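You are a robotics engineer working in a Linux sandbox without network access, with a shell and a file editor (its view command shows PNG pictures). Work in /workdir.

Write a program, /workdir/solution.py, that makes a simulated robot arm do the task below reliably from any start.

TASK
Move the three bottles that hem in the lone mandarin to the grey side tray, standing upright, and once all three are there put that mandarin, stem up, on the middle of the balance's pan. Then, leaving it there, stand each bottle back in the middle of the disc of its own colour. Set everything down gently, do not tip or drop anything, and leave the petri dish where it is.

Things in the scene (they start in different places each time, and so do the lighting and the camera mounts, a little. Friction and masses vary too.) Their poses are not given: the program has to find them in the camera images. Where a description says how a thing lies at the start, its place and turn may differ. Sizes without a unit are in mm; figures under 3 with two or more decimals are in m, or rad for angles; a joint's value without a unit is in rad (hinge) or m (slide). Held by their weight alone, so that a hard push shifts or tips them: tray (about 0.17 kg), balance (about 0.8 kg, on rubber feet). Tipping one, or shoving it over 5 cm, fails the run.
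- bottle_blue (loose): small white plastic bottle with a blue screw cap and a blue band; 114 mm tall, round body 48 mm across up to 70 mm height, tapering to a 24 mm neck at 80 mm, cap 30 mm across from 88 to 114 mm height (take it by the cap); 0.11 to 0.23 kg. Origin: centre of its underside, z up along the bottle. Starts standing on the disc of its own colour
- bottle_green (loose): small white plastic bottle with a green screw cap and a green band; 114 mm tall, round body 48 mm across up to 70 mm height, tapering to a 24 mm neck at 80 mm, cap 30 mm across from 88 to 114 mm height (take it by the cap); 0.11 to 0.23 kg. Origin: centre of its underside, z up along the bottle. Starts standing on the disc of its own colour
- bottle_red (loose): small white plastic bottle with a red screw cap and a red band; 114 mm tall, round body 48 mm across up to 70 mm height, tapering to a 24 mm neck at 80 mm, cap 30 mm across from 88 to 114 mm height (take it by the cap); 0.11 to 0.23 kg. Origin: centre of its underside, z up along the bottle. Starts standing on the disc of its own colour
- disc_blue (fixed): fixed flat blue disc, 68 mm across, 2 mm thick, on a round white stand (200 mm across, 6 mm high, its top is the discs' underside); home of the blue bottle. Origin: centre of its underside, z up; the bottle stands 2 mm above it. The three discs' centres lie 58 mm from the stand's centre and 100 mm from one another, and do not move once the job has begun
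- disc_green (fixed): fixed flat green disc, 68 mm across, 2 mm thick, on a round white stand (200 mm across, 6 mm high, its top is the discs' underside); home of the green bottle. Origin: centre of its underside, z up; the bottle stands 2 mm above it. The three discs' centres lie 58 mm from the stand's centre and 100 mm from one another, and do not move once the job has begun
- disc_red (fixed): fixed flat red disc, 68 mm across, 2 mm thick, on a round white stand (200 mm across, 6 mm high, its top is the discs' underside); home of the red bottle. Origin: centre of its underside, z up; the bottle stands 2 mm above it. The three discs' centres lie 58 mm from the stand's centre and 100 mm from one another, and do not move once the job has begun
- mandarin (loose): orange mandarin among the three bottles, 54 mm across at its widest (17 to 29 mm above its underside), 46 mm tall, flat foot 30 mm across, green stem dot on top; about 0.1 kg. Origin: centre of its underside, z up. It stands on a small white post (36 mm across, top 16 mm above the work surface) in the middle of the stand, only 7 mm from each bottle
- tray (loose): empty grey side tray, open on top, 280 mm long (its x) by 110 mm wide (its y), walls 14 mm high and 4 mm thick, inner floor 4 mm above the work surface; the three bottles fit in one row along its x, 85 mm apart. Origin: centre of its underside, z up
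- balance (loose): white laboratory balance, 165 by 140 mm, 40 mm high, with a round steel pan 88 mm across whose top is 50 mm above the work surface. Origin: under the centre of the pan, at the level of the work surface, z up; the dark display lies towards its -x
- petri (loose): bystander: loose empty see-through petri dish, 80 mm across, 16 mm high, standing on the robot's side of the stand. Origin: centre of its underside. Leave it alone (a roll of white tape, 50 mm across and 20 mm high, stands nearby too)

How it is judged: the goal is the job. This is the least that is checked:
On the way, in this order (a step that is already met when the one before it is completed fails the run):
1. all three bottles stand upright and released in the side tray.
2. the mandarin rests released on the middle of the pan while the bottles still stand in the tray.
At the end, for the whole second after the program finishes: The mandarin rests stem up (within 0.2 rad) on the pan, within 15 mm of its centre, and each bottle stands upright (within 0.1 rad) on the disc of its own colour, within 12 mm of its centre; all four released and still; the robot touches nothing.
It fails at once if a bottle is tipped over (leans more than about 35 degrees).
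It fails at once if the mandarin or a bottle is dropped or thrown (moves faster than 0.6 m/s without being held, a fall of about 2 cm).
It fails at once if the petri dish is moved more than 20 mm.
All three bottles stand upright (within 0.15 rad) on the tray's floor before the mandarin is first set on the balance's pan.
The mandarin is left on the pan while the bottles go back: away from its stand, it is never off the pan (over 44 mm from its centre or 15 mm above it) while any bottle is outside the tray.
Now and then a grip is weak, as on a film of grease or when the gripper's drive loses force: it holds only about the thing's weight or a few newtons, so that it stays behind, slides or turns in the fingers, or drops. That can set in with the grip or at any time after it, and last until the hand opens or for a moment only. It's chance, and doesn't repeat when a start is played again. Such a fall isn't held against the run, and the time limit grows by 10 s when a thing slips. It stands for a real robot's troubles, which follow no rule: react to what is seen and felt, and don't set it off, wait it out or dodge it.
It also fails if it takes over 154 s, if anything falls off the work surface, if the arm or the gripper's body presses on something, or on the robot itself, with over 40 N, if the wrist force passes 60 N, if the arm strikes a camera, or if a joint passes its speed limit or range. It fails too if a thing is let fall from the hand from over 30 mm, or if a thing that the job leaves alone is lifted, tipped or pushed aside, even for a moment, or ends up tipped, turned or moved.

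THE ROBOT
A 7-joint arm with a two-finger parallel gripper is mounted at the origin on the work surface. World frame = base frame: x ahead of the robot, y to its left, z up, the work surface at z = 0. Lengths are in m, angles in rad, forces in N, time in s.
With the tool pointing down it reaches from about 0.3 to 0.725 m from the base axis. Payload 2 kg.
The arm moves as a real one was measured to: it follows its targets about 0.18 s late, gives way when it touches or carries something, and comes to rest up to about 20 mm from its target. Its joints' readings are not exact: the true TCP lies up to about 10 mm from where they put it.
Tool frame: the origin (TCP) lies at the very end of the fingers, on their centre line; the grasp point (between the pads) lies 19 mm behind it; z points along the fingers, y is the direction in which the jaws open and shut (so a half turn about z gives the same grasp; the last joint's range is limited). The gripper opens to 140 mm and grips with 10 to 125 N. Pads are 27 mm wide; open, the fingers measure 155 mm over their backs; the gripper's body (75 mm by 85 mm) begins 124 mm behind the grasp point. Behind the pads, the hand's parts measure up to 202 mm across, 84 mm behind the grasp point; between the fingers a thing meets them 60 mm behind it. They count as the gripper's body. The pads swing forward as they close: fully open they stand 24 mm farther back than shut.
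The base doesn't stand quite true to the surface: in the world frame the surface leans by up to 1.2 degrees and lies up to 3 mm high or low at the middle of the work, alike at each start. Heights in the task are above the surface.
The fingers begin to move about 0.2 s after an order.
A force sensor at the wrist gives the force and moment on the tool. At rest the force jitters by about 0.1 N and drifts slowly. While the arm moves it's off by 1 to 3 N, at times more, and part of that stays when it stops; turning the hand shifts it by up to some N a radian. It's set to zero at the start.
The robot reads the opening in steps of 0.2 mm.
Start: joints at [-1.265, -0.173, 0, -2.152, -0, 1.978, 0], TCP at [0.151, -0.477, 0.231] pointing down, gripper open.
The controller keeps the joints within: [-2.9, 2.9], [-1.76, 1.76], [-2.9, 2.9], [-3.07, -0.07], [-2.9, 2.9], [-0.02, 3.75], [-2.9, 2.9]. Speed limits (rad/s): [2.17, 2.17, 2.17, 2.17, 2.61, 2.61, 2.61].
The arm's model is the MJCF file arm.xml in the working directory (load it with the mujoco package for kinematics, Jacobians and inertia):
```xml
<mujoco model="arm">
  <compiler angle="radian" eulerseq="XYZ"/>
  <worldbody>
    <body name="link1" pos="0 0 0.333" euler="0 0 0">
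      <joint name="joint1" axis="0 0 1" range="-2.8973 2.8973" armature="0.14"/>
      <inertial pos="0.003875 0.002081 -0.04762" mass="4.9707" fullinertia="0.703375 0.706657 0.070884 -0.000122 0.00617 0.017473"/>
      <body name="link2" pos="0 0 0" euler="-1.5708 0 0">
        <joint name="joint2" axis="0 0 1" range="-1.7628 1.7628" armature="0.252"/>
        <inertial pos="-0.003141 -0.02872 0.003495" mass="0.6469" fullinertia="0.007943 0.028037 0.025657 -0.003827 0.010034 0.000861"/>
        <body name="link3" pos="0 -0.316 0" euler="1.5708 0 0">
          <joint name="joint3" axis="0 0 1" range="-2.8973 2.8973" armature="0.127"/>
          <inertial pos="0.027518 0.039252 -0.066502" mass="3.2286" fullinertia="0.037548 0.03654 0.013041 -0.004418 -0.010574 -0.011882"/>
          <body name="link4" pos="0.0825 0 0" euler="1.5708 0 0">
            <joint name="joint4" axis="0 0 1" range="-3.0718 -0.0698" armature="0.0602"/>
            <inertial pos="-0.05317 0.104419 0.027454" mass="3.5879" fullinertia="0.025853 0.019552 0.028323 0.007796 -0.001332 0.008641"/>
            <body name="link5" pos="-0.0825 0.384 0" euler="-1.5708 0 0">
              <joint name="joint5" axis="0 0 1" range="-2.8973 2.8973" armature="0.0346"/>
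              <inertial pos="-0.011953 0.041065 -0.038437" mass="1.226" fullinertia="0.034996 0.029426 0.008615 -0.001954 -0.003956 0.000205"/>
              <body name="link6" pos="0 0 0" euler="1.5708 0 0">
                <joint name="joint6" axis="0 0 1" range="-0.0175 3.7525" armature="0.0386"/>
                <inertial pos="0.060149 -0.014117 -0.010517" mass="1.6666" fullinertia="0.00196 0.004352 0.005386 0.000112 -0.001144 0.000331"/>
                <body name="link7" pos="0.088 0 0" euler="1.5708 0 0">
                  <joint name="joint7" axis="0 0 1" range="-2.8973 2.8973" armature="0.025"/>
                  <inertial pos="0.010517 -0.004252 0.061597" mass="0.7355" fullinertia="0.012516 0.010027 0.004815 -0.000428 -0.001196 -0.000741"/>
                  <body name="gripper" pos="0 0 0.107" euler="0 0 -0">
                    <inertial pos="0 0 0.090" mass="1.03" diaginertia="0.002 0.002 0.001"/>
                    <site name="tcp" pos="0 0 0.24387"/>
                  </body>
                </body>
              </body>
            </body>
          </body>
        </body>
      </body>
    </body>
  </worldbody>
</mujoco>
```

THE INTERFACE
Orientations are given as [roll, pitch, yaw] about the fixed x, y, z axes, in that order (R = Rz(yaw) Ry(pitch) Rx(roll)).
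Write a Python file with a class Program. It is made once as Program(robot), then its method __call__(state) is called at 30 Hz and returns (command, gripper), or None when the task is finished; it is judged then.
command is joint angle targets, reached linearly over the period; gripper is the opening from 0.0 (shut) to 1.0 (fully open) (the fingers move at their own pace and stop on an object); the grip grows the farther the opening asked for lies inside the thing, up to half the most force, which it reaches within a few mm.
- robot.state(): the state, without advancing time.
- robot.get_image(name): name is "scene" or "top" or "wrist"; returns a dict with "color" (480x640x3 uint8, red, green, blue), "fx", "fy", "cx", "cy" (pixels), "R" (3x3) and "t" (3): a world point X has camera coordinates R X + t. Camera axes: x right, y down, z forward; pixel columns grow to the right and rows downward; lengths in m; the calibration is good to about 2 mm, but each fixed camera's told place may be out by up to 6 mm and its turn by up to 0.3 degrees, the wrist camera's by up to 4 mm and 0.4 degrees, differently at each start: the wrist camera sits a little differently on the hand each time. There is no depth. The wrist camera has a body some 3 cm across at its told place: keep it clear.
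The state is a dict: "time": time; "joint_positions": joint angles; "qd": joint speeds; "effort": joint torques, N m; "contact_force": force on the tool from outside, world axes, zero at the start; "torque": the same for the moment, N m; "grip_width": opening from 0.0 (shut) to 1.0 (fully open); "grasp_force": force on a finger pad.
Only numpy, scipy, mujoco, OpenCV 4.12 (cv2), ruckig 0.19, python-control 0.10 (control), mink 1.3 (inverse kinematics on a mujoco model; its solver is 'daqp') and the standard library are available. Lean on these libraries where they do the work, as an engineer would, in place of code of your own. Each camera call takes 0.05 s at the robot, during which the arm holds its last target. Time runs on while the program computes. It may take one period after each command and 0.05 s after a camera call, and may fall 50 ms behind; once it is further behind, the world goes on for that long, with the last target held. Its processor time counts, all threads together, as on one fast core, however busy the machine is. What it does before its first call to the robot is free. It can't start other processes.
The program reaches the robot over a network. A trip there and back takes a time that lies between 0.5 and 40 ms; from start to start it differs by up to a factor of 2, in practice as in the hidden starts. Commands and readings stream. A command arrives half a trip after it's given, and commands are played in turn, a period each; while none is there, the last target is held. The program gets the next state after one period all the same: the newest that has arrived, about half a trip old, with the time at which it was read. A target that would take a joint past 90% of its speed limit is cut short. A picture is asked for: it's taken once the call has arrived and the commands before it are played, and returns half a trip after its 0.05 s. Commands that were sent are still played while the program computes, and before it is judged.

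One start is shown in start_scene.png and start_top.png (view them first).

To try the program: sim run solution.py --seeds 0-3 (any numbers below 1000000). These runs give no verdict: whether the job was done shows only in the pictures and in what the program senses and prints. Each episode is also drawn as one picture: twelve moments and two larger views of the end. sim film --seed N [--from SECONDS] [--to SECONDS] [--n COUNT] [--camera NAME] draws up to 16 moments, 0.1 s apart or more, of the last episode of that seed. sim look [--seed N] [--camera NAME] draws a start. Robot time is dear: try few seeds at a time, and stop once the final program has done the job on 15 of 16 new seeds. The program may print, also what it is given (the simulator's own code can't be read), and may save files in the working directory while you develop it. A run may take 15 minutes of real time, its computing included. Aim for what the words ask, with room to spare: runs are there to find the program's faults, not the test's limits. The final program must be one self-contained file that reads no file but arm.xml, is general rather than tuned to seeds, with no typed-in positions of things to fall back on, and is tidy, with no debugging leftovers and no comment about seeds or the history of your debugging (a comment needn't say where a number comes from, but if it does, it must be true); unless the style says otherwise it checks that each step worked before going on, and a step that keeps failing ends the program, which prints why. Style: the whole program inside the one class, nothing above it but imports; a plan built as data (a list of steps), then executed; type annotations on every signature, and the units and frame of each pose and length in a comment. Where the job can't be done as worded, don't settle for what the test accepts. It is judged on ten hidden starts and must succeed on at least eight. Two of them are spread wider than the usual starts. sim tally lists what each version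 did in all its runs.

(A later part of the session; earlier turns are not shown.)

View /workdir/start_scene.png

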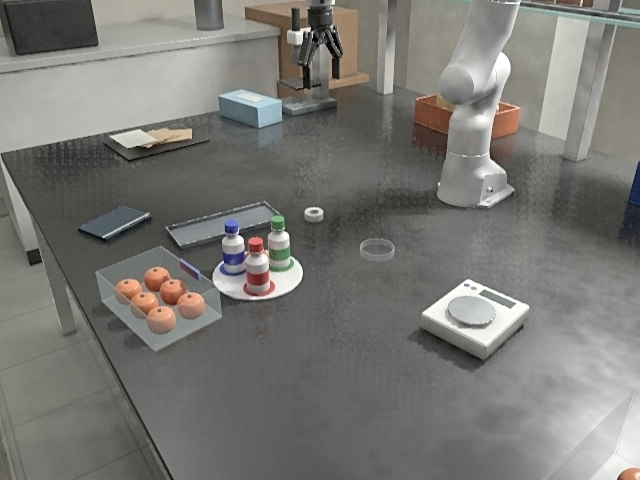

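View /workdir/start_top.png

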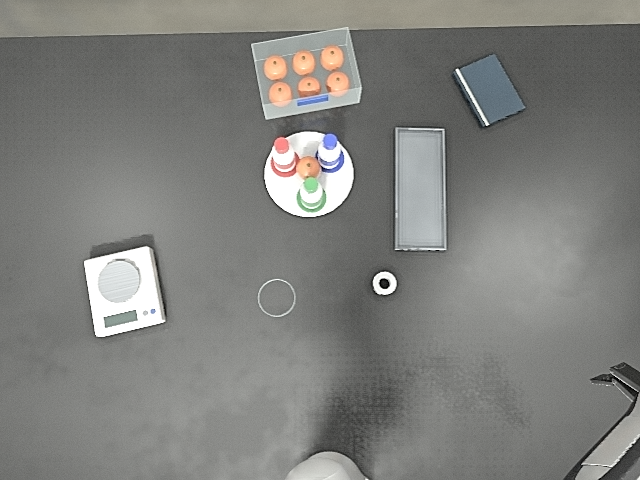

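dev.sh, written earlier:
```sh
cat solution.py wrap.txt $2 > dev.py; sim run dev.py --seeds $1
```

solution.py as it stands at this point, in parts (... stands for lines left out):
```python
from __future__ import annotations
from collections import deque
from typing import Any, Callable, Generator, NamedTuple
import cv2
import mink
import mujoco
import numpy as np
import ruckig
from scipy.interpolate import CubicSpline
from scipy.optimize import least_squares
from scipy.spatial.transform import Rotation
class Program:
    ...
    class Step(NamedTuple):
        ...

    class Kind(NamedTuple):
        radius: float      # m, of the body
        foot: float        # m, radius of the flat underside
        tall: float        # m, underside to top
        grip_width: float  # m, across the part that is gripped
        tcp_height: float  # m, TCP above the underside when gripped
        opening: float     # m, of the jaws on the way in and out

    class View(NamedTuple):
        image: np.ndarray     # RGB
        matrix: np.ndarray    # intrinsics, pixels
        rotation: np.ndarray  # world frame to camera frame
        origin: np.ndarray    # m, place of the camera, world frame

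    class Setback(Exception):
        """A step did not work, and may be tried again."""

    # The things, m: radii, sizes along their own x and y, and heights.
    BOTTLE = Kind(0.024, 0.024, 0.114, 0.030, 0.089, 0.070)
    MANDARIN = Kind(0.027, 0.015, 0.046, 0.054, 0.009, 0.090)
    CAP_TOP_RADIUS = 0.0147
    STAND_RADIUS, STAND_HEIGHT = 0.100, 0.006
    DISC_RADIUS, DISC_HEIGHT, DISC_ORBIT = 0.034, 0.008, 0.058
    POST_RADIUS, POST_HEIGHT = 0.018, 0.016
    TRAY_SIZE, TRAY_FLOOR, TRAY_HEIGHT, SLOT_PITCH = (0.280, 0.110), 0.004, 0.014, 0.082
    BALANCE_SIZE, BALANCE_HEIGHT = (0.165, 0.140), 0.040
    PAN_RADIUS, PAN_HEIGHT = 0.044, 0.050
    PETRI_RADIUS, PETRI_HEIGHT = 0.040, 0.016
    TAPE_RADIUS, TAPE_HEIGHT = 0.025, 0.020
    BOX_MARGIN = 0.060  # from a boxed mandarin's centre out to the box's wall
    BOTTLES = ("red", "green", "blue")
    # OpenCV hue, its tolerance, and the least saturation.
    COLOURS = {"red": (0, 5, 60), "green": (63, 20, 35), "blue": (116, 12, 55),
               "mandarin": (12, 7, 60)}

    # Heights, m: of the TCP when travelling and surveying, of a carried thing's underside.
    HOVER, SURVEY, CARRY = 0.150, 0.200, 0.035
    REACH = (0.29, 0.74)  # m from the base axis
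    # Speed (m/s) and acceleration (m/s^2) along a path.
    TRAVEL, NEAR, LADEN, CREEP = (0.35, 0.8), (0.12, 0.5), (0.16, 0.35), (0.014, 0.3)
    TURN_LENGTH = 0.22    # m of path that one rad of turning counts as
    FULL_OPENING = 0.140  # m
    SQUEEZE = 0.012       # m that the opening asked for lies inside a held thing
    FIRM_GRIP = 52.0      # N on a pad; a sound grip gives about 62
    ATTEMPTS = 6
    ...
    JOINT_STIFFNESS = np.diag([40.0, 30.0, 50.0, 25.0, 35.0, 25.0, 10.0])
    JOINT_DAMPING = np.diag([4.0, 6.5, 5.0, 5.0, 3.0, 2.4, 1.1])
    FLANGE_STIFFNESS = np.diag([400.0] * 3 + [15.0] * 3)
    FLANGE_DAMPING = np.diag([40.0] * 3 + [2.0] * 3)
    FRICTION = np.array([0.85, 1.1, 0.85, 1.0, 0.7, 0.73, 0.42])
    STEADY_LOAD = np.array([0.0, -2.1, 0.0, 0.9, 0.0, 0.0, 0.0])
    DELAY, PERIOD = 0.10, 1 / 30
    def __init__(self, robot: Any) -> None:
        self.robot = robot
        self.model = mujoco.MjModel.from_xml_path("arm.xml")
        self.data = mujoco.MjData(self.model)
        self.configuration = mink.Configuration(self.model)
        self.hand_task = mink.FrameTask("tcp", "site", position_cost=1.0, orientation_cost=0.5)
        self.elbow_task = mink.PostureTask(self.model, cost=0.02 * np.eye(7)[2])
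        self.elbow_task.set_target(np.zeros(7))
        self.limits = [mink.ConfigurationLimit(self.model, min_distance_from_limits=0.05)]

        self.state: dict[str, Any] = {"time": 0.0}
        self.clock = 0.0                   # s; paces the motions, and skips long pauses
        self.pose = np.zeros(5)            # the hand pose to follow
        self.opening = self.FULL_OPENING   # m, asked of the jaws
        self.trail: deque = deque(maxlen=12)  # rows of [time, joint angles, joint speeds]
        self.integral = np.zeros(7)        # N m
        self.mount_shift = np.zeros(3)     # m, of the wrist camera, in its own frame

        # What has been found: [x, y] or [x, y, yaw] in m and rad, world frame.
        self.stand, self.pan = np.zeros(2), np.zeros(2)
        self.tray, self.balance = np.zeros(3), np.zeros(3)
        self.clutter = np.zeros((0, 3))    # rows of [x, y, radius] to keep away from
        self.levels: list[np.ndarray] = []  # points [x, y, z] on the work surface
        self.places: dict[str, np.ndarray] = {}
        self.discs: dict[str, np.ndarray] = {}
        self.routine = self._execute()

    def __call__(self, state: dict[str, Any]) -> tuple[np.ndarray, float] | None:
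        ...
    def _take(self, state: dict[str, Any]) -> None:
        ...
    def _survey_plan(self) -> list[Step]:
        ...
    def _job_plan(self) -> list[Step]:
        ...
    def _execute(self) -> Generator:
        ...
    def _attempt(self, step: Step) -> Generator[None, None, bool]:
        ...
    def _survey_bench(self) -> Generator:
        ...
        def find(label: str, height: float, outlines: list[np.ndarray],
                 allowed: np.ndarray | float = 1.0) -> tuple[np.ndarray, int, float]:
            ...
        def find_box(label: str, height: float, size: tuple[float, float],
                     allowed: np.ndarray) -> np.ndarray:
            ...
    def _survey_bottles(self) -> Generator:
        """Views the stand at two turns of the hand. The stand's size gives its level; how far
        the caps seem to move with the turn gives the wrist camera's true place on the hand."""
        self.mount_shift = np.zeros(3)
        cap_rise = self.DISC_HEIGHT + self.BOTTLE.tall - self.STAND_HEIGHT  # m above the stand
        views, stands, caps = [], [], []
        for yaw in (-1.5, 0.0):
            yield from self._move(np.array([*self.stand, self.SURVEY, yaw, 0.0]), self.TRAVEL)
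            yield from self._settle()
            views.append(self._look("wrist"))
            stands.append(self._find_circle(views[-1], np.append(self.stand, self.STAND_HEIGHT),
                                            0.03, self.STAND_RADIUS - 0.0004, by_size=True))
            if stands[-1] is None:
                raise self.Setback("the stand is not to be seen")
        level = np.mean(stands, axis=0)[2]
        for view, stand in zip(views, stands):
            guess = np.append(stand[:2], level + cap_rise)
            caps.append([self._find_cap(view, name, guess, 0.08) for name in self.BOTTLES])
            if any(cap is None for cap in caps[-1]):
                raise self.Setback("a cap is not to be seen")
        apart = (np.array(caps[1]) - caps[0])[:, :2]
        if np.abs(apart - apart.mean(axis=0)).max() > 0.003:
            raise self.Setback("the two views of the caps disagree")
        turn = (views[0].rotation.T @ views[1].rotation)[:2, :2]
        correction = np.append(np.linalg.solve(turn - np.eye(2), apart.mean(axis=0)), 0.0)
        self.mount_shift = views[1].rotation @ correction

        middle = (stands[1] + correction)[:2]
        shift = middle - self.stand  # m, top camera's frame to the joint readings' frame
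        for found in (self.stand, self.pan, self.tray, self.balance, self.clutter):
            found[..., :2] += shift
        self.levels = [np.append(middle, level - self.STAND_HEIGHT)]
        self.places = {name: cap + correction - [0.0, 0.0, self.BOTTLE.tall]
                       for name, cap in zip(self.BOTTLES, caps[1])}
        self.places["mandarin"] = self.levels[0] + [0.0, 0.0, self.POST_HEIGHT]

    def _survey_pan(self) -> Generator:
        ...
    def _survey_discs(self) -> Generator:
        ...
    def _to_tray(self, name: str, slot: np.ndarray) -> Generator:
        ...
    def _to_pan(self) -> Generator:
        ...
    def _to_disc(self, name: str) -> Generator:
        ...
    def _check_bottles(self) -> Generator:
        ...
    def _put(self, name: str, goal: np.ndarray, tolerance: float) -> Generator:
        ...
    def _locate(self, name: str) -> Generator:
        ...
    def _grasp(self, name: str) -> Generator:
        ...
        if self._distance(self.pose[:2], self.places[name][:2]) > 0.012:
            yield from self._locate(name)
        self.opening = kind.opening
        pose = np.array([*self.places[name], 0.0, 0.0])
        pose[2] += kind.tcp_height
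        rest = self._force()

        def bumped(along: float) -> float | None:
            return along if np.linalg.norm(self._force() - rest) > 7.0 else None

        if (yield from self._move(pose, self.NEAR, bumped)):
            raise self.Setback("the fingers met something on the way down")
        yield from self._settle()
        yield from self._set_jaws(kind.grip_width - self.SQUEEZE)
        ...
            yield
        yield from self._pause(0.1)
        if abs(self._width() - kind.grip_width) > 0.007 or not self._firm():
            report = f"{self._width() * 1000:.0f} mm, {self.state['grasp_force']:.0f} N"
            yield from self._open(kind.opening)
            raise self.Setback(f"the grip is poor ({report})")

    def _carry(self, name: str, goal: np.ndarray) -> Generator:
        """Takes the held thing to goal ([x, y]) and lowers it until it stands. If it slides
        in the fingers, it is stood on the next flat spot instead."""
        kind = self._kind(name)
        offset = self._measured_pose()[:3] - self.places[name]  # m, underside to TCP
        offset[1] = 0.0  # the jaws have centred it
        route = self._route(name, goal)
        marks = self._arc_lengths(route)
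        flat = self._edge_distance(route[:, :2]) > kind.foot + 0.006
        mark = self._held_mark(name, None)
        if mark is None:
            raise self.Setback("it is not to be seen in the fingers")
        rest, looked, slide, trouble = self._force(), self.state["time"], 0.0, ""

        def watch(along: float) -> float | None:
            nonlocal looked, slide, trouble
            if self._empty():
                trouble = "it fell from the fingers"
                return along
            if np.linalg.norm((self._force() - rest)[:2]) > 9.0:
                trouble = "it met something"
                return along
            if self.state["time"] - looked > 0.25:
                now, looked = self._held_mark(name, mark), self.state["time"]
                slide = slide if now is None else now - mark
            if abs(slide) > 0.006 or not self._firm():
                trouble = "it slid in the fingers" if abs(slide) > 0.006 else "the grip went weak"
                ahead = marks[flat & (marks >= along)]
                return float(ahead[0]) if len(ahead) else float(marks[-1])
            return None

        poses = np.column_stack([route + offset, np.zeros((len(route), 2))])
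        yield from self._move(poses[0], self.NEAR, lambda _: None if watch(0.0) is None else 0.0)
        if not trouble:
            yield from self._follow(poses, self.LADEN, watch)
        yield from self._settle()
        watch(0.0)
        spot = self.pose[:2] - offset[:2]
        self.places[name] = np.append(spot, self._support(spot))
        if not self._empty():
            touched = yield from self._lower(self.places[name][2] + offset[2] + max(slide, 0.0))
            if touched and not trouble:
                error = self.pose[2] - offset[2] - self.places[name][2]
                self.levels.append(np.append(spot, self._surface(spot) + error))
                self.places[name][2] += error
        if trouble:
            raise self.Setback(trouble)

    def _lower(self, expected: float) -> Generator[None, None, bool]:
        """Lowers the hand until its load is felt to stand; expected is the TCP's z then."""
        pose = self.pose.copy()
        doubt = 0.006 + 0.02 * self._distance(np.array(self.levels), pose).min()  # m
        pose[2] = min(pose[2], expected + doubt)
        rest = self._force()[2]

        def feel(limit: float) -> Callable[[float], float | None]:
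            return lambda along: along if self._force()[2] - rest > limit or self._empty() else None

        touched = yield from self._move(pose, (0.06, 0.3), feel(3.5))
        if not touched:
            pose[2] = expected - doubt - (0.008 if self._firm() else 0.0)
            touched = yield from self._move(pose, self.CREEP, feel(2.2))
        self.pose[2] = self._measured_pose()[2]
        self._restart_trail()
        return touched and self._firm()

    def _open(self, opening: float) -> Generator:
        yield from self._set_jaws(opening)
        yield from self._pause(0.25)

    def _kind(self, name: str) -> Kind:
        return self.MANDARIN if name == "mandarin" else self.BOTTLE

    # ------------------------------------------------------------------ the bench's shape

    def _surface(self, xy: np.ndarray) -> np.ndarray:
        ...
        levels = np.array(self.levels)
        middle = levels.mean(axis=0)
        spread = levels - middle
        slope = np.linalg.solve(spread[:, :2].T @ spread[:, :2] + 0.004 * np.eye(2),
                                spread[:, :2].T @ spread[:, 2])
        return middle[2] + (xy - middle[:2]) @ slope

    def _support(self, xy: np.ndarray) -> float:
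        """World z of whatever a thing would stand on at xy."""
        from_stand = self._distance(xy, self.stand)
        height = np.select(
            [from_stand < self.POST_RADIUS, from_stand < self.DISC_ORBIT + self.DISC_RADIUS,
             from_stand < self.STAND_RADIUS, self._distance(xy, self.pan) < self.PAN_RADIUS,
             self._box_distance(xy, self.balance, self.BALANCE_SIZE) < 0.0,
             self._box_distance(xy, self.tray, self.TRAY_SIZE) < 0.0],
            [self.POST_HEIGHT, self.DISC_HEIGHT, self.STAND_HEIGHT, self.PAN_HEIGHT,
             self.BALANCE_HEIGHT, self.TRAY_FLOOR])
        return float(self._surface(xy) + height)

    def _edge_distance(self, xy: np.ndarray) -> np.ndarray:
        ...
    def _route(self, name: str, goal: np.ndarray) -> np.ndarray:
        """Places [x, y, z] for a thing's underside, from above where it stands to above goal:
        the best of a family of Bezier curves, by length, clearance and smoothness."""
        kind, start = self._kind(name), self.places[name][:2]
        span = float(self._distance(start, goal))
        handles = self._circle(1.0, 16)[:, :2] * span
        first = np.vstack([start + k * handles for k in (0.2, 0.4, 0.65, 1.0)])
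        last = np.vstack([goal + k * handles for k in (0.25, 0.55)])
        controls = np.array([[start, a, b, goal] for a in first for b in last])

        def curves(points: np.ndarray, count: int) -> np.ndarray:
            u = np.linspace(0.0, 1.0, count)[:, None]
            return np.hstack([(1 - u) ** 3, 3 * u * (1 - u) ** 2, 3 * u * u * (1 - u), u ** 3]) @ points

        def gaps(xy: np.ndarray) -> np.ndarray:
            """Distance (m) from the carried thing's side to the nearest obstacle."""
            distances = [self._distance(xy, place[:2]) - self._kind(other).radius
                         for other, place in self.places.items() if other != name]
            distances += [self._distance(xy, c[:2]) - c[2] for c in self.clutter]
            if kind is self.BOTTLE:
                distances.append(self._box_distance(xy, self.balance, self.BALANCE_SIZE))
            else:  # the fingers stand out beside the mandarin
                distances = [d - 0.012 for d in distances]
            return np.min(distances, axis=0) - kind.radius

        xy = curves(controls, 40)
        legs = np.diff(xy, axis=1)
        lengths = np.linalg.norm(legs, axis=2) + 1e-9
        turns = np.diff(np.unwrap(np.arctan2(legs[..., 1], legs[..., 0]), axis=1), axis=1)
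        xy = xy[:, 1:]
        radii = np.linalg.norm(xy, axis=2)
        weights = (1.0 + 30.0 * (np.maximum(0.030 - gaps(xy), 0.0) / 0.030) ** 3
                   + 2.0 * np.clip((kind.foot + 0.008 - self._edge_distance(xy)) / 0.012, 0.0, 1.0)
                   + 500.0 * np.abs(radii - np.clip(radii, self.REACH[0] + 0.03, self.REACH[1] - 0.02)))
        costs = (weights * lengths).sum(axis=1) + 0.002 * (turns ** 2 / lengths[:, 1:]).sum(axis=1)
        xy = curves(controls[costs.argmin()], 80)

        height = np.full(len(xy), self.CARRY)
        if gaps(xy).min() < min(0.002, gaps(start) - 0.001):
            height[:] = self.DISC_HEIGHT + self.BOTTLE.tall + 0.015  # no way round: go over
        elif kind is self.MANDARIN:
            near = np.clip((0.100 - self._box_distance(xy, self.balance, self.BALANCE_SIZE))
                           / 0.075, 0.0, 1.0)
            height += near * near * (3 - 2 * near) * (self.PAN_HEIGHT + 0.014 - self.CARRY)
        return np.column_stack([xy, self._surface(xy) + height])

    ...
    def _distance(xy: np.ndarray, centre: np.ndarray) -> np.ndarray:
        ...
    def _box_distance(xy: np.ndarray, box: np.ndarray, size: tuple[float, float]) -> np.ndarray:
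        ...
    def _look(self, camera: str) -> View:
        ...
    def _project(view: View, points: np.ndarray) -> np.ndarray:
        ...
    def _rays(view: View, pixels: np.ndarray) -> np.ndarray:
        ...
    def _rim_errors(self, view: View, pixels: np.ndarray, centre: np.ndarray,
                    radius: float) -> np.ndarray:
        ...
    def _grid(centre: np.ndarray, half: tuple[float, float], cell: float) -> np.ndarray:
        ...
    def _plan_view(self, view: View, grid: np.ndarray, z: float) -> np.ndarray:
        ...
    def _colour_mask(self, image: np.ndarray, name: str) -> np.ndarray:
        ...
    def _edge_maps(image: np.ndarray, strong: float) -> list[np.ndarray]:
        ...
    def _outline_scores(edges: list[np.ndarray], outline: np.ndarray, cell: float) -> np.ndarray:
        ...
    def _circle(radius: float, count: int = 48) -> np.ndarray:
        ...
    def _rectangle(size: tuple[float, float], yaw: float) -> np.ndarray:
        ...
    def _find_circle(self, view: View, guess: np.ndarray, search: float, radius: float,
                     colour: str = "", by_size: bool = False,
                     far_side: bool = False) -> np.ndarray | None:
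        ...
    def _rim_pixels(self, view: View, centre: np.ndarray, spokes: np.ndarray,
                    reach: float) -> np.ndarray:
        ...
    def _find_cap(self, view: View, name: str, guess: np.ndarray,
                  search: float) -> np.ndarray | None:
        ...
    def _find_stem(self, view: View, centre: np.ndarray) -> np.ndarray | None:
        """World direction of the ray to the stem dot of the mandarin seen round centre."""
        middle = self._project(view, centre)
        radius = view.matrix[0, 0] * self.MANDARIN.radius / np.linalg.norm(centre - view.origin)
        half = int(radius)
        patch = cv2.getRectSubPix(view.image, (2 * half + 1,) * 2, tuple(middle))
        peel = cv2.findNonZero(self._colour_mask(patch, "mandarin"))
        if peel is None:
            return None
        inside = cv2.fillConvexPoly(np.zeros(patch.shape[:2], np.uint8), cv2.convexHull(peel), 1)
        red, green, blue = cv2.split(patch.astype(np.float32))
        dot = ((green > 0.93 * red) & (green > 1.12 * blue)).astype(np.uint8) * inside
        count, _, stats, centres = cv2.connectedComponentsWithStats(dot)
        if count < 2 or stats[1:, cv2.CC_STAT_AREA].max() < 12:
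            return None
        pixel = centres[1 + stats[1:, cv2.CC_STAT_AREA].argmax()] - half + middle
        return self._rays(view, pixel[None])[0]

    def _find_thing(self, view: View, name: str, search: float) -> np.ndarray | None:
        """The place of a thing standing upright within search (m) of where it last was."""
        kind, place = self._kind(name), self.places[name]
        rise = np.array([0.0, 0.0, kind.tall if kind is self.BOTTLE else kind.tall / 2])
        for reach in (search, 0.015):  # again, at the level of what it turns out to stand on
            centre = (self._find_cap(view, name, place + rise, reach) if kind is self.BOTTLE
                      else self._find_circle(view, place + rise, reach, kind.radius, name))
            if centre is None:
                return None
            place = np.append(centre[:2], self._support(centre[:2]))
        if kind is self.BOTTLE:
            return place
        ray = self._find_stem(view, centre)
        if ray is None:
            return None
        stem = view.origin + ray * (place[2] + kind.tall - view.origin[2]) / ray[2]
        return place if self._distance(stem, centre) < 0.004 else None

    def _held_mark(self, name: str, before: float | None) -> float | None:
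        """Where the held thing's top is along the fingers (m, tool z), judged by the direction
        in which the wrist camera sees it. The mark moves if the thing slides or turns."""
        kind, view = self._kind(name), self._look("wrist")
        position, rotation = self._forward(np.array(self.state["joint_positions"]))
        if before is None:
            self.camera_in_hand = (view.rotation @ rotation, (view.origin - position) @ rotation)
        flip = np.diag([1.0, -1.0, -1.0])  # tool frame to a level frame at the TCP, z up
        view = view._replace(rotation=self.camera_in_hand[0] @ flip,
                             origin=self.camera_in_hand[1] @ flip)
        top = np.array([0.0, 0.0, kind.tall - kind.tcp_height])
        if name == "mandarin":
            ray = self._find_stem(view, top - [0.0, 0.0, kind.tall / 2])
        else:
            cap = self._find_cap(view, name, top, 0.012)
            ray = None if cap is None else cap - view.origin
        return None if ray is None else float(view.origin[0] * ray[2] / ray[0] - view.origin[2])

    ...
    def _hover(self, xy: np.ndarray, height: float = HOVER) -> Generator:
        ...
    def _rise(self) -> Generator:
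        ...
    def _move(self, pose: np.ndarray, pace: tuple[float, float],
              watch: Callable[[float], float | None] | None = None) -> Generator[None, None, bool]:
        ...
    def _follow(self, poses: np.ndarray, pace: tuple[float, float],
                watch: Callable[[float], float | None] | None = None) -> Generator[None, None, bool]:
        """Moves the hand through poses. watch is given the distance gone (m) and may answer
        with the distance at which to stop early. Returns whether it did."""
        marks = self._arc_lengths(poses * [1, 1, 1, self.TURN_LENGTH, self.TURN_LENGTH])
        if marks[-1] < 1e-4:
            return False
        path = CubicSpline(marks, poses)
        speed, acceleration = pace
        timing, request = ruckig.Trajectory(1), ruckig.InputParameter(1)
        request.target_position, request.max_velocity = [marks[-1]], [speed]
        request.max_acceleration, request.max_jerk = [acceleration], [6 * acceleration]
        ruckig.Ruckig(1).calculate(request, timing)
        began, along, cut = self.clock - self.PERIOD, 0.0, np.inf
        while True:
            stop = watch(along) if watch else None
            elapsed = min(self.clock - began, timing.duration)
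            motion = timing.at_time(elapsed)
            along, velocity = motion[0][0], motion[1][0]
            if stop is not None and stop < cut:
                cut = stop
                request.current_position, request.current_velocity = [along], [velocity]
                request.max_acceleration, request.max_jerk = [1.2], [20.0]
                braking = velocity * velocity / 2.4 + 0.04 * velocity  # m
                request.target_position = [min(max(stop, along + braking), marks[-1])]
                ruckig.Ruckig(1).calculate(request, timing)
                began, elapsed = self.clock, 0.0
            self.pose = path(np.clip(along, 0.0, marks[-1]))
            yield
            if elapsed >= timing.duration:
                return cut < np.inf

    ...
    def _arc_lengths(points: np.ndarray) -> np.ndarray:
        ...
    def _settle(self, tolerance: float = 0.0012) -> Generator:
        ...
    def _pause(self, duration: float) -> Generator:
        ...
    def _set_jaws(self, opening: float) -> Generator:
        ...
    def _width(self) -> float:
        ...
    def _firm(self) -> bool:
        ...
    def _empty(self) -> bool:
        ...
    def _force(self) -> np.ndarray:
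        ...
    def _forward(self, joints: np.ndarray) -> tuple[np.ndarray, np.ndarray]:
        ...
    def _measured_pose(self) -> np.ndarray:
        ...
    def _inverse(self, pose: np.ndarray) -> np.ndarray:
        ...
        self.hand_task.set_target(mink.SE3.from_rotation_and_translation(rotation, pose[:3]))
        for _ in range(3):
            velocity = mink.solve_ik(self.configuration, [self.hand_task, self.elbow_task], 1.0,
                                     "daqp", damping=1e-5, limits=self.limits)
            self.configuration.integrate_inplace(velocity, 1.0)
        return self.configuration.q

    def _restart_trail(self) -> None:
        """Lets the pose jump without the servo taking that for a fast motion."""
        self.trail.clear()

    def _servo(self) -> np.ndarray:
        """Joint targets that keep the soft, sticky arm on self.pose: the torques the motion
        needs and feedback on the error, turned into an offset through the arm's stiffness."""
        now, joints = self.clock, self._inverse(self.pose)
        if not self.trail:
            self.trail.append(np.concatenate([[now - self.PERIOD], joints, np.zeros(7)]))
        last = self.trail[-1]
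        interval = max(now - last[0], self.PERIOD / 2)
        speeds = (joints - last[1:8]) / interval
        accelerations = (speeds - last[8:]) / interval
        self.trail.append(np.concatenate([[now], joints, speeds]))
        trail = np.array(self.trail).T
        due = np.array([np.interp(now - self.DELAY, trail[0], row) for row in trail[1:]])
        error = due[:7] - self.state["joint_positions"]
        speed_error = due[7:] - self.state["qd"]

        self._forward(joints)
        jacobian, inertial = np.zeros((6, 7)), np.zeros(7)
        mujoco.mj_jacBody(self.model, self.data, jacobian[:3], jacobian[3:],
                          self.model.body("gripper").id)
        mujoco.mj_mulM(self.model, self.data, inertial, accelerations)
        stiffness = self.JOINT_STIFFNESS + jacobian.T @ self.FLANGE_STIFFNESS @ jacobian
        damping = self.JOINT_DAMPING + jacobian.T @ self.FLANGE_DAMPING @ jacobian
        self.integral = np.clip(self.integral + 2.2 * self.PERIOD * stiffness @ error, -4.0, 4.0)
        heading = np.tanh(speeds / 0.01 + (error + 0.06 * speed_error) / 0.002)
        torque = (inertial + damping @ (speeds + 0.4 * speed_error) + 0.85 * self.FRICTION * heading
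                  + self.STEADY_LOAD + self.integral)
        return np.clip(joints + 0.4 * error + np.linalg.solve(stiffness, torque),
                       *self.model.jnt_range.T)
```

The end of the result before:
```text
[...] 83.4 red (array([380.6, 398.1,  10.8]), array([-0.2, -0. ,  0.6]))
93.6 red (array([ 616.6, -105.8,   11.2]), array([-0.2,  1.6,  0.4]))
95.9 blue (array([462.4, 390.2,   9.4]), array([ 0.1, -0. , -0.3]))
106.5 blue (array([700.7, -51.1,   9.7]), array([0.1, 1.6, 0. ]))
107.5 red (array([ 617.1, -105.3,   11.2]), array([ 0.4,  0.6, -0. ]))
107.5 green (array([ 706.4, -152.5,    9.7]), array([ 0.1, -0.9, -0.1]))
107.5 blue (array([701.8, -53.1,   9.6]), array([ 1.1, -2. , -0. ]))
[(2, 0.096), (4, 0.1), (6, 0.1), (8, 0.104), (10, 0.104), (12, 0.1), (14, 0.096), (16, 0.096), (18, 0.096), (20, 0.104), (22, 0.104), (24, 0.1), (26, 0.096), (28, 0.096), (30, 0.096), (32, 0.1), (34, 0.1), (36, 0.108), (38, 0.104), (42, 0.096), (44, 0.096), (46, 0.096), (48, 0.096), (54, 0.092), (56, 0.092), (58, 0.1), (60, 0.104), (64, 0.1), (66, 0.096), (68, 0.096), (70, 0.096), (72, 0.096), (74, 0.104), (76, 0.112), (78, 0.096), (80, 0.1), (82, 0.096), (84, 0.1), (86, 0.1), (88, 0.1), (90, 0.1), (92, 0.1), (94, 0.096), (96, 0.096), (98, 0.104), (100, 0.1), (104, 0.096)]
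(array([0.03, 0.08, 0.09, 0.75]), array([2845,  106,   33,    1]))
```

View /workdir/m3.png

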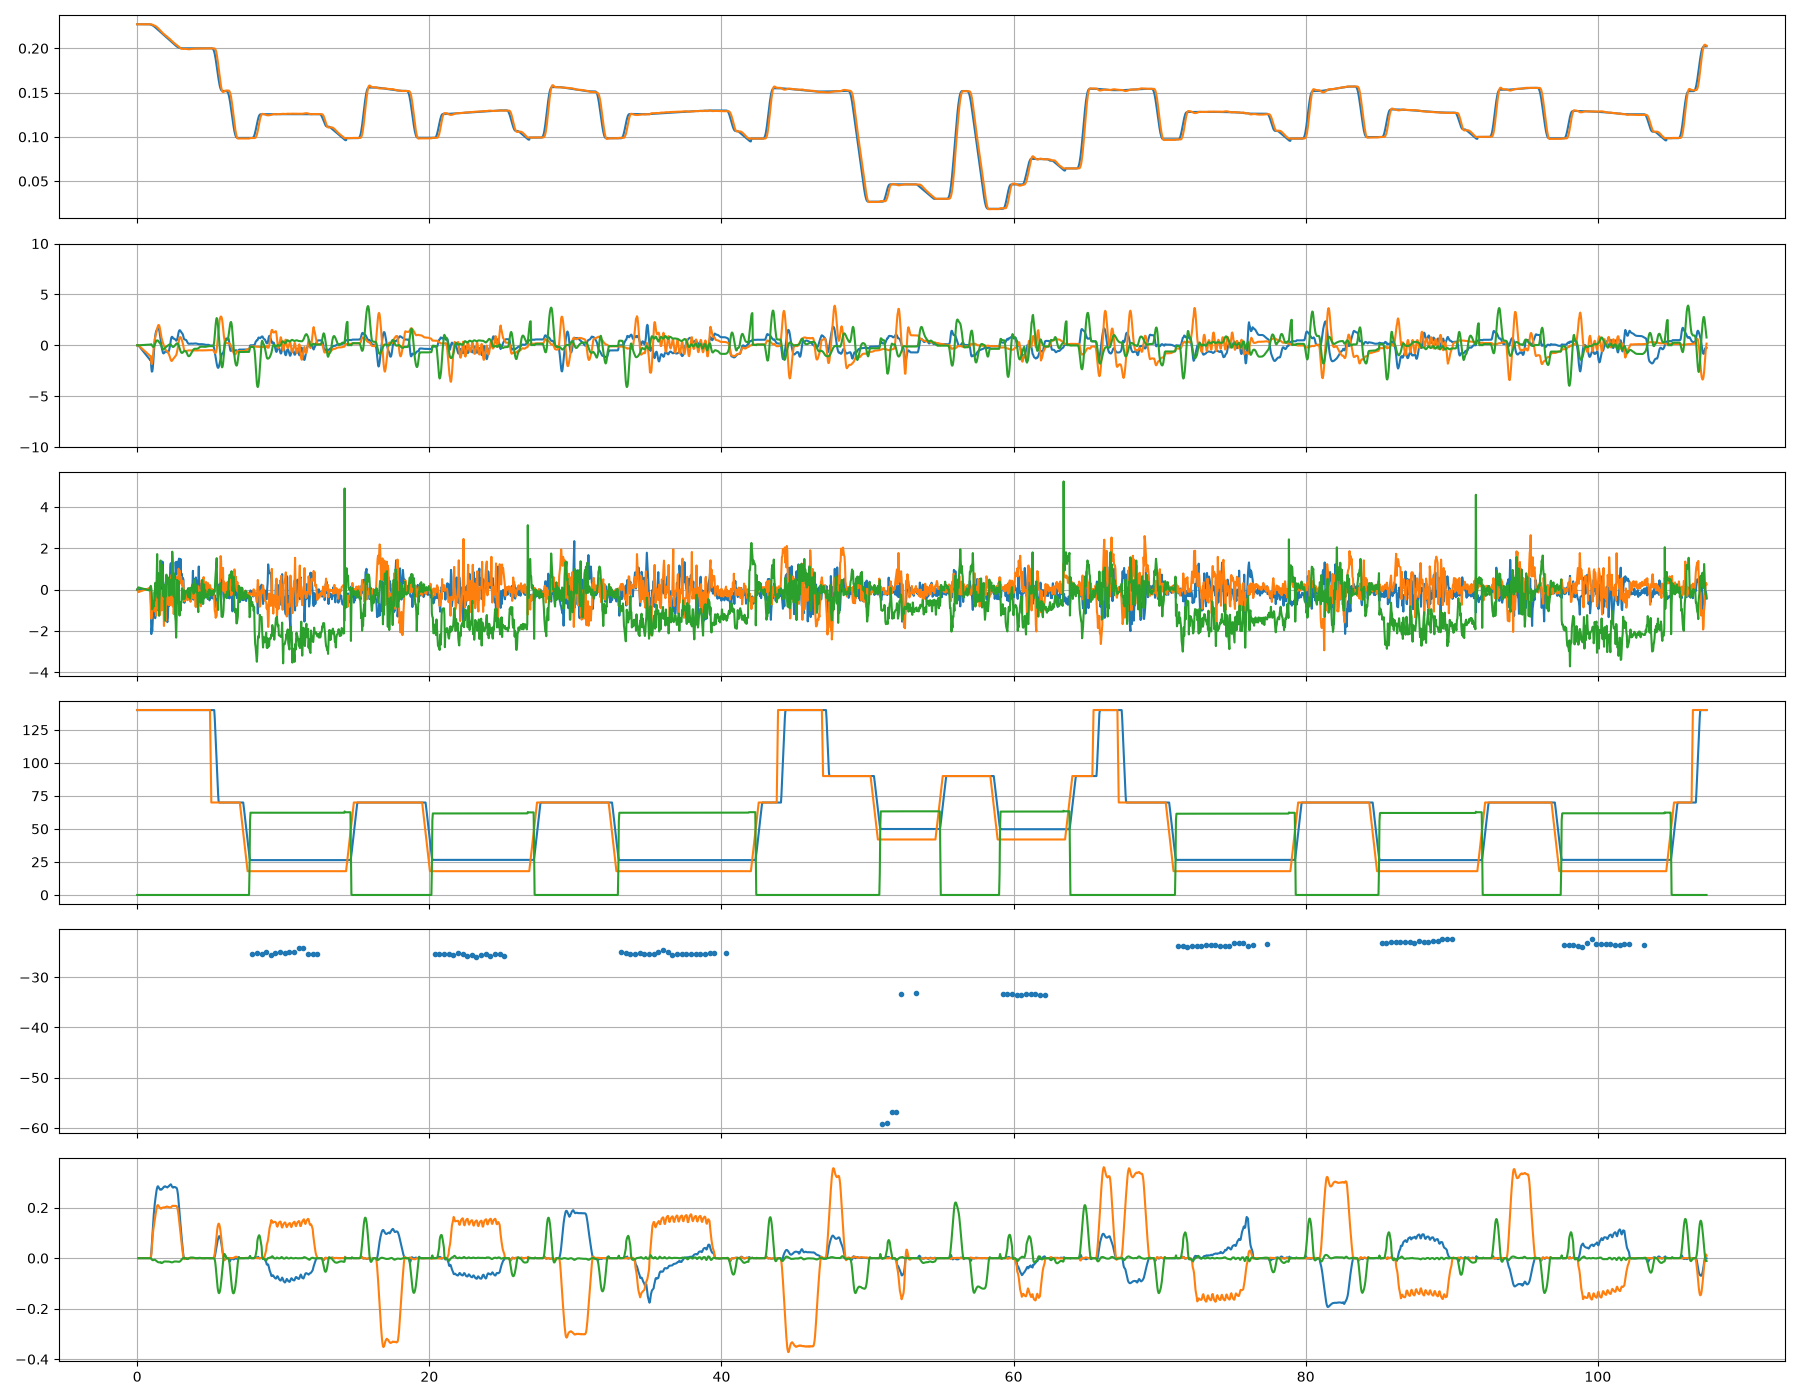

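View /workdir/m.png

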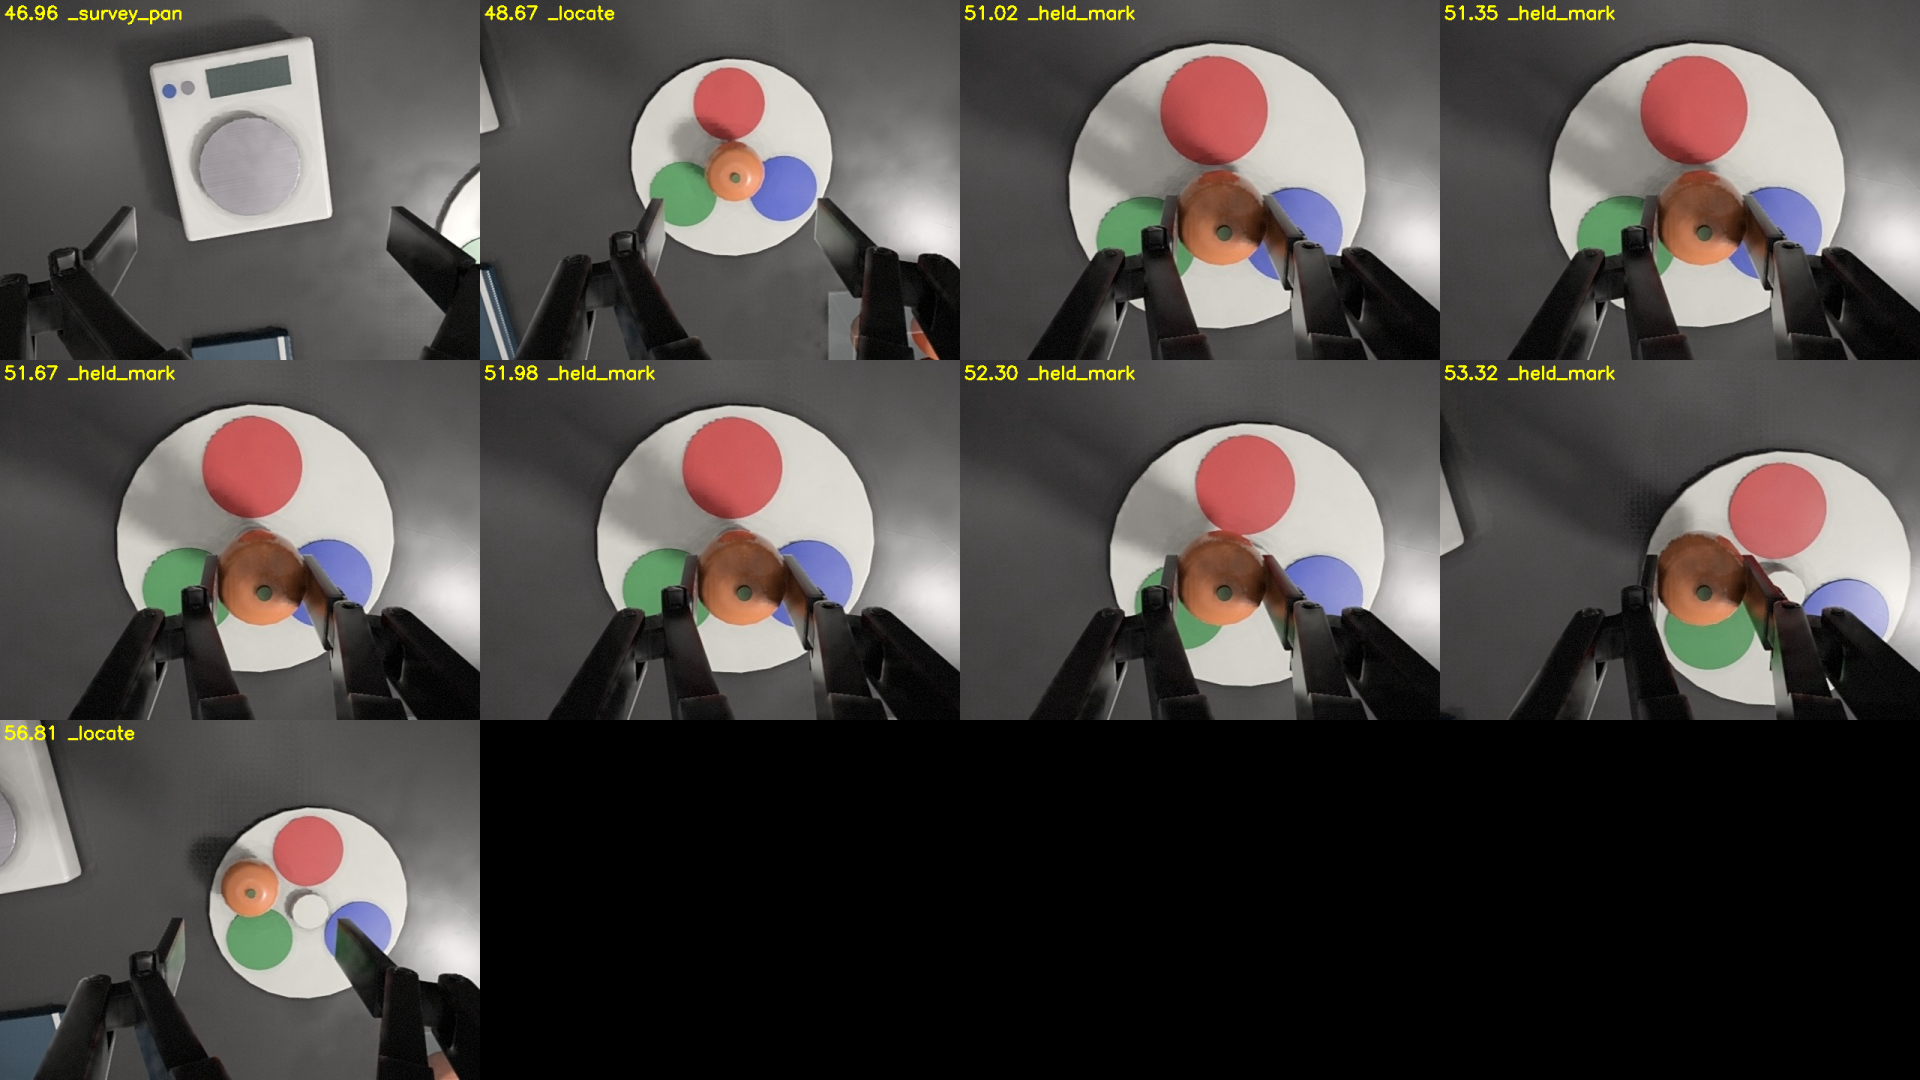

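```bash
cd /workdir; cat > ed.py <<'E'
s=open('solution.py').read()
def rep(a,b):
    global s
    assert s.count(a)>=1,a
    s=s.replace(a,b)
def between(a,b,new):
    global s
    i=s.index(a);j=s.index(b,i);s=s[:i]+new+s[j:]
def save(): open('solution.py','w').write(s)
E
python - <<'E'
from ed import *
between('        peel = cv2.findNonZero','    def _find_thing','''        peel = self._colour_mask(patch, "mandarin")
        red, green, blue = cv2.split(patch.astype(np.float32))
        count, labels, stats, centres = cv2.connectedComponentsWithStats(
            ((green > 0.93 * red) & (green > 1.08 * blue)).astype(np.uint8))
        best, ray = 0.6, None
        for label in range(1, count):  # the green dot that is best surrounded by peel
            if 0.008 < stats[label, cv2.CC_STAT_AREA] / (np.pi * radius ** 2) < 0.06:
                distance = cv2.distanceTransform((labels != label).astype(np.uint8), cv2.DIST_L2, 3)
                share = peel[(distance > 2) & (distance < 6)].mean()
                if share > best:
                    best, ray = share, self._rays(view, [centres[label] - half + middle])[0]
        return ray

''')
between('    def _carry','    def _open','''    def _carry(self, name: str, goal: np.ndarray) -> Generator:
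        """Takes the held thing to goal ([x, y]) and lowers it until it stands. If the grip
        gives on the way, it is stood on the next flat spot instead."""
        kind = self._kind(name)
        offset = self._measured_pose()[:3] - self.places[name]  # m, underside to TCP
        offset[1] = 0.0  # the jaws have centred it
        route = self._route(name, goal)
        marks = self._arc_lengths(route)
        flat = self._edge_distance(route[:, :2]) > kind.foot + 0.006
        mark = self._held_mark(name)
        if mark is None:
            raise self.Setback("it is not to be seen in the fingers")
        rest, looked, slide, trouble = self._force(), self.clock, 0.0, ""

        def note_place() -> None:
            spot = self._measured_pose()[:2] - offset[:2]
            self.places[name] = np.append(spot, self._support(spot))

        def watch(earliest: float) -> float | None:
            nonlocal looked, slide, trouble
            if self._empty():
                trouble = "it fell from the fingers"
                return earliest
            note_place()
            if np.linalg.norm((self._force() - rest)[:2]) > 9.0:
                trouble = "it met something"
                return earliest
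            if self.clock - looked > 0.25:
                now, looked = self._held_mark(name), self.clock
                slide = slide if now is None else now - mark
            if abs(slide) > 0.006 or not self._firm():
                trouble = "it slid in the fingers" if abs(slide) > 0.006 else "the grip went weak"
                ahead = marks[flat & (marks >= earliest)]
                return float(ahead[0]) if len(ahead) else float(marks[-1])
            return None

        poses = np.column_stack([route + offset, np.zeros((len(route), 2))])
        yield from self._move(poses[0], self.NEAR, lambda _: None if watch(0.0) is None else 0.0)
        if not trouble:
            yield from self._follow(poses, self.LADEN, watch)
        yield from self._settle(0.002)
        watch(0.0)
        expected = self.places[name][2] + offset[2]
        if not self._empty() and (yield from self._lower(expected, max(slide, 0.0))) and not trouble:
            spot, error = self.places[name][:2], self.pose[2] - expected
            if abs(error) < 0.005 + self._doubt(spot):
                self.levels.append(np.append(spot, self._surface(spot) + error))
        if trouble:
            raise self.Setback(trouble)

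    def _lower(self, expected: float, slide: float) -> Generator[None, None, bool]:
        """Lowers the hand until its load is felt to stand, and returns whether it was.
        expected is the TCP's z then; the load may hang lower by slide (m)."""
        pose, doubt = self.pose.copy(), self._doubt(self.pose[:2])
        pose[2] = min(pose[2], expected + slide + doubt)
        rest = self._force()[2]

        def feel(limit: float) -> Callable[[float], float | None]:
            return lambda earliest: (earliest if self._force()[2] - rest > limit or self._empty()
                                     else None)

        touched = yield from self._move(pose, (0.06, 0.3), feel(3.5))
        if not touched:
            pose[2] = expected - doubt - (0.008 if self._firm() else 0.0)
            touched = yield from self._move(pose, self.CREEP, feel(2.2))
        self.pose[2] = self._measured_pose()[2]  # stop pressing
        self.trail.clear()
        return touched and self._firm()

''')
between('    def _restart_trail','    def _servo','')
rep('''    def _support(self''','''    def _doubt(self, xy: np.ndarray) -> float:
        """How far (m) _surface may be out at xy."""
        return 0.006 + 0.02 * self._distance(np.array(self.levels), xy).min()

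    def _support(self''')
between('    def _held_mark','        top = np.array([0.0, 0.0, kind.tall - kind','''    def _held_mark(self, name: str) -> float | None:
        """Where the held thing's top is along the fingers (m, tool z), judged by the direction
        in which the wrist camera sees it. The mark moves if the thing slides or turns."""
        kind = self._kind(name)
        view = self.hand_view._replace(image=self._look("wrist").image)
''')
rep('''        self.mount_shift = views[1].rotation @ correction
''','''        self.mount_shift = views[1].rotation @ correction
        position, rotation = self._forward(self.state["joint_positions"])
        axes = rotation * [1.0, -1.0, -1.0]
        self.hand_view = views[1]._replace(rotation=views[1].rotation @ axes,
                                           origin=(views[1].origin + correction - position) @ axes)
''')
rep('''of the wrist camera, in its own frame
''','''of the wrist camera, in its own frame
        # The wrist camera in a frame at the TCP, with x the tool's x and z up the fingers.
        self.hand_view: Program.View | None = None
''')
between('        """Moves the hand through poses.','        marks = self._arc','''        """Moves the hand through poses. watch is given the least distance along them (m) at
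        which it can stop, and may answer with a distance to stop at. Returns whether it did."""
''')
between('        began, along, cut =','            self.pose = path(','''        began, earliest, cut = self.clock - self.PERIOD, 0.0, np.inf
        while True:
            stop = watch(earliest) if watch else None
            elapsed = min(self.clock - began, timing.duration)
            (along,), (velocity,), _ = timing.at_time(elapsed)
            earliest = along + velocity * (velocity / 2.4 + 0.04)  # with room to brake
            if stop is not None and stop < cut:
                cut = stop
                request.current_position, request.current_velocity = [along], [velocity]
                request.max_acceleration, request.max_jerk = [1.2], [20.0]
                request.target_position = [min(max(stop, earliest), marks[-1])]
                ruckig.Ruckig(1).calculate(request, timing)
                began, elapsed = self.clock, 0.0
''')
rep('''        def bumped(along: float) -> float | None:
            return along if''','''        def bumped(earliest: float) -> float | None:
            return earliest if''')
rep("    opening: float     # m, of the jaws on the way in and out\n","    opening: float     # m, of the jaws on the way in and out\n        carry: float       # m, height of the underside when carried: if it drops, it\n                           # lands just clear of the finger tips\n")
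rep("0.089, 0.070)","0.089, 0.070, 0.035)");rep("0.009, 0.090)","0.009, 0.090, 0.045)")
rep("when travelling and surveying, of a carried thing's underside.\n    HOVER, SURVEY, CARRY = 0.150, 0.200, 0.035","when travelling and when surveying.\n    HOVER, SURVEY = 0.150, 0.200")
rep("self.CARRY","kind.carry")
save()
E
cat > inj.txt <<'E'
Base2=Program
class Program(Base2):
    count={}; fire=None
    def _carry(s,n,g):
        k=(n,tuple(np.round(g,2)));s.count[k]=s.count.get(k,0)+1
        if s.count[k]<=(3 if n=='mandarin' else 1 if len(s.count)<=3 else 0): s.fire=s.clock+np.random.uniform(.9,1.9 if n=='mandarin' else 3.2);s.w=s._kind(n).grip_width
        try: yield from super()._carry(n,g)
        finally: s.fire=None
    def __call__(s,st):
        o=super().__call__(st)
        if o is not None and s.fire and s.fire<s.clock<s.fire+.22:
            if s.clock<s.fire+.034: print('  inject',round(s.state['time'],1))
            return o[0],(s.w+.0006)/.14
        return o
E
sh dev.sh 5-6 inj.txt
```

```text
seed 5: ran (35.28 s, 0.9 s of it while the program computed)
  peaks (forces smoothed over 0.04 s; joint_speed as a share of its limit): {'wrist_N': 2.69, 'joint_speed': 0.63}
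  printed:
      0.1 s  find the things on the bench: done
      5.4 s  find the bottles: done
      inject 10.2
     11.7 s  stand the red bottle in the tray: it fell from the fingers
     16.5 s  stand the red bottle in the tray: the grip is poor (18 mm, 0 N)
     20.7 s  stand the red bottle in the tray: the grip is poor (18 mm, 0 N)
     24.8 s  stand the red bottle in the tray: the grip is poor (18 mm, 0 N)
     29.0 s  stand the red bottle in the tray: the grip is poor (18 mm, 0 N)
     33.1 s  stand the red bottle in the tray: the grip is poor (18 mm, 0 N)
    Stopped: could not stand the red bottle in the tray in 6 attempts.
    tag 53730 mount [-0.9  1.6  0.4] levels [[566.0, 60.0, 0.0]]
seed 6: ran (36.17 s, 1.0 s of it while the program computed)
  peaks (forces smoothed over 0.04 s; joint_speed as a share of its limit): {'wrist_N': 2.37, 'joint_speed': 0.63}
  printed:
      0.1 s  find the things on the bench: done
      5.4 s  find the bottles: done
      inject 9.7
     11.4 s  stand the blue bottle in the tray: it fell from the fingers
     17.3 s  stand the blue bottle in the tray: the grip is poor (18 mm, 0 N)
     21.4 s  stand the blue bottle in the tray: the grip is poor (18 mm, 0 N)
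     25.6 s  stand the blue bottle in the tray: the grip is poor (18 mm, 0 N)
     29.8 s  stand the blue bottle in the tray: the grip is poor (18 mm, 0 N)
     34.0 s  stand the blue bottle in the tray: the grip is poor (18 mm, 0 N)
    Stopped: could not stand the blue bottle in the tray in 6 attempts.
    tag 43459 mount [-0.6 -1.7 -0.4] levels [[643.0, 15.0, 4.0]]
seed 5 drawn, picture: /workdir/pics/film_30_5.png
seed 6 drawn, picture: /workdir/pics/film_30_6.png
2 run
```

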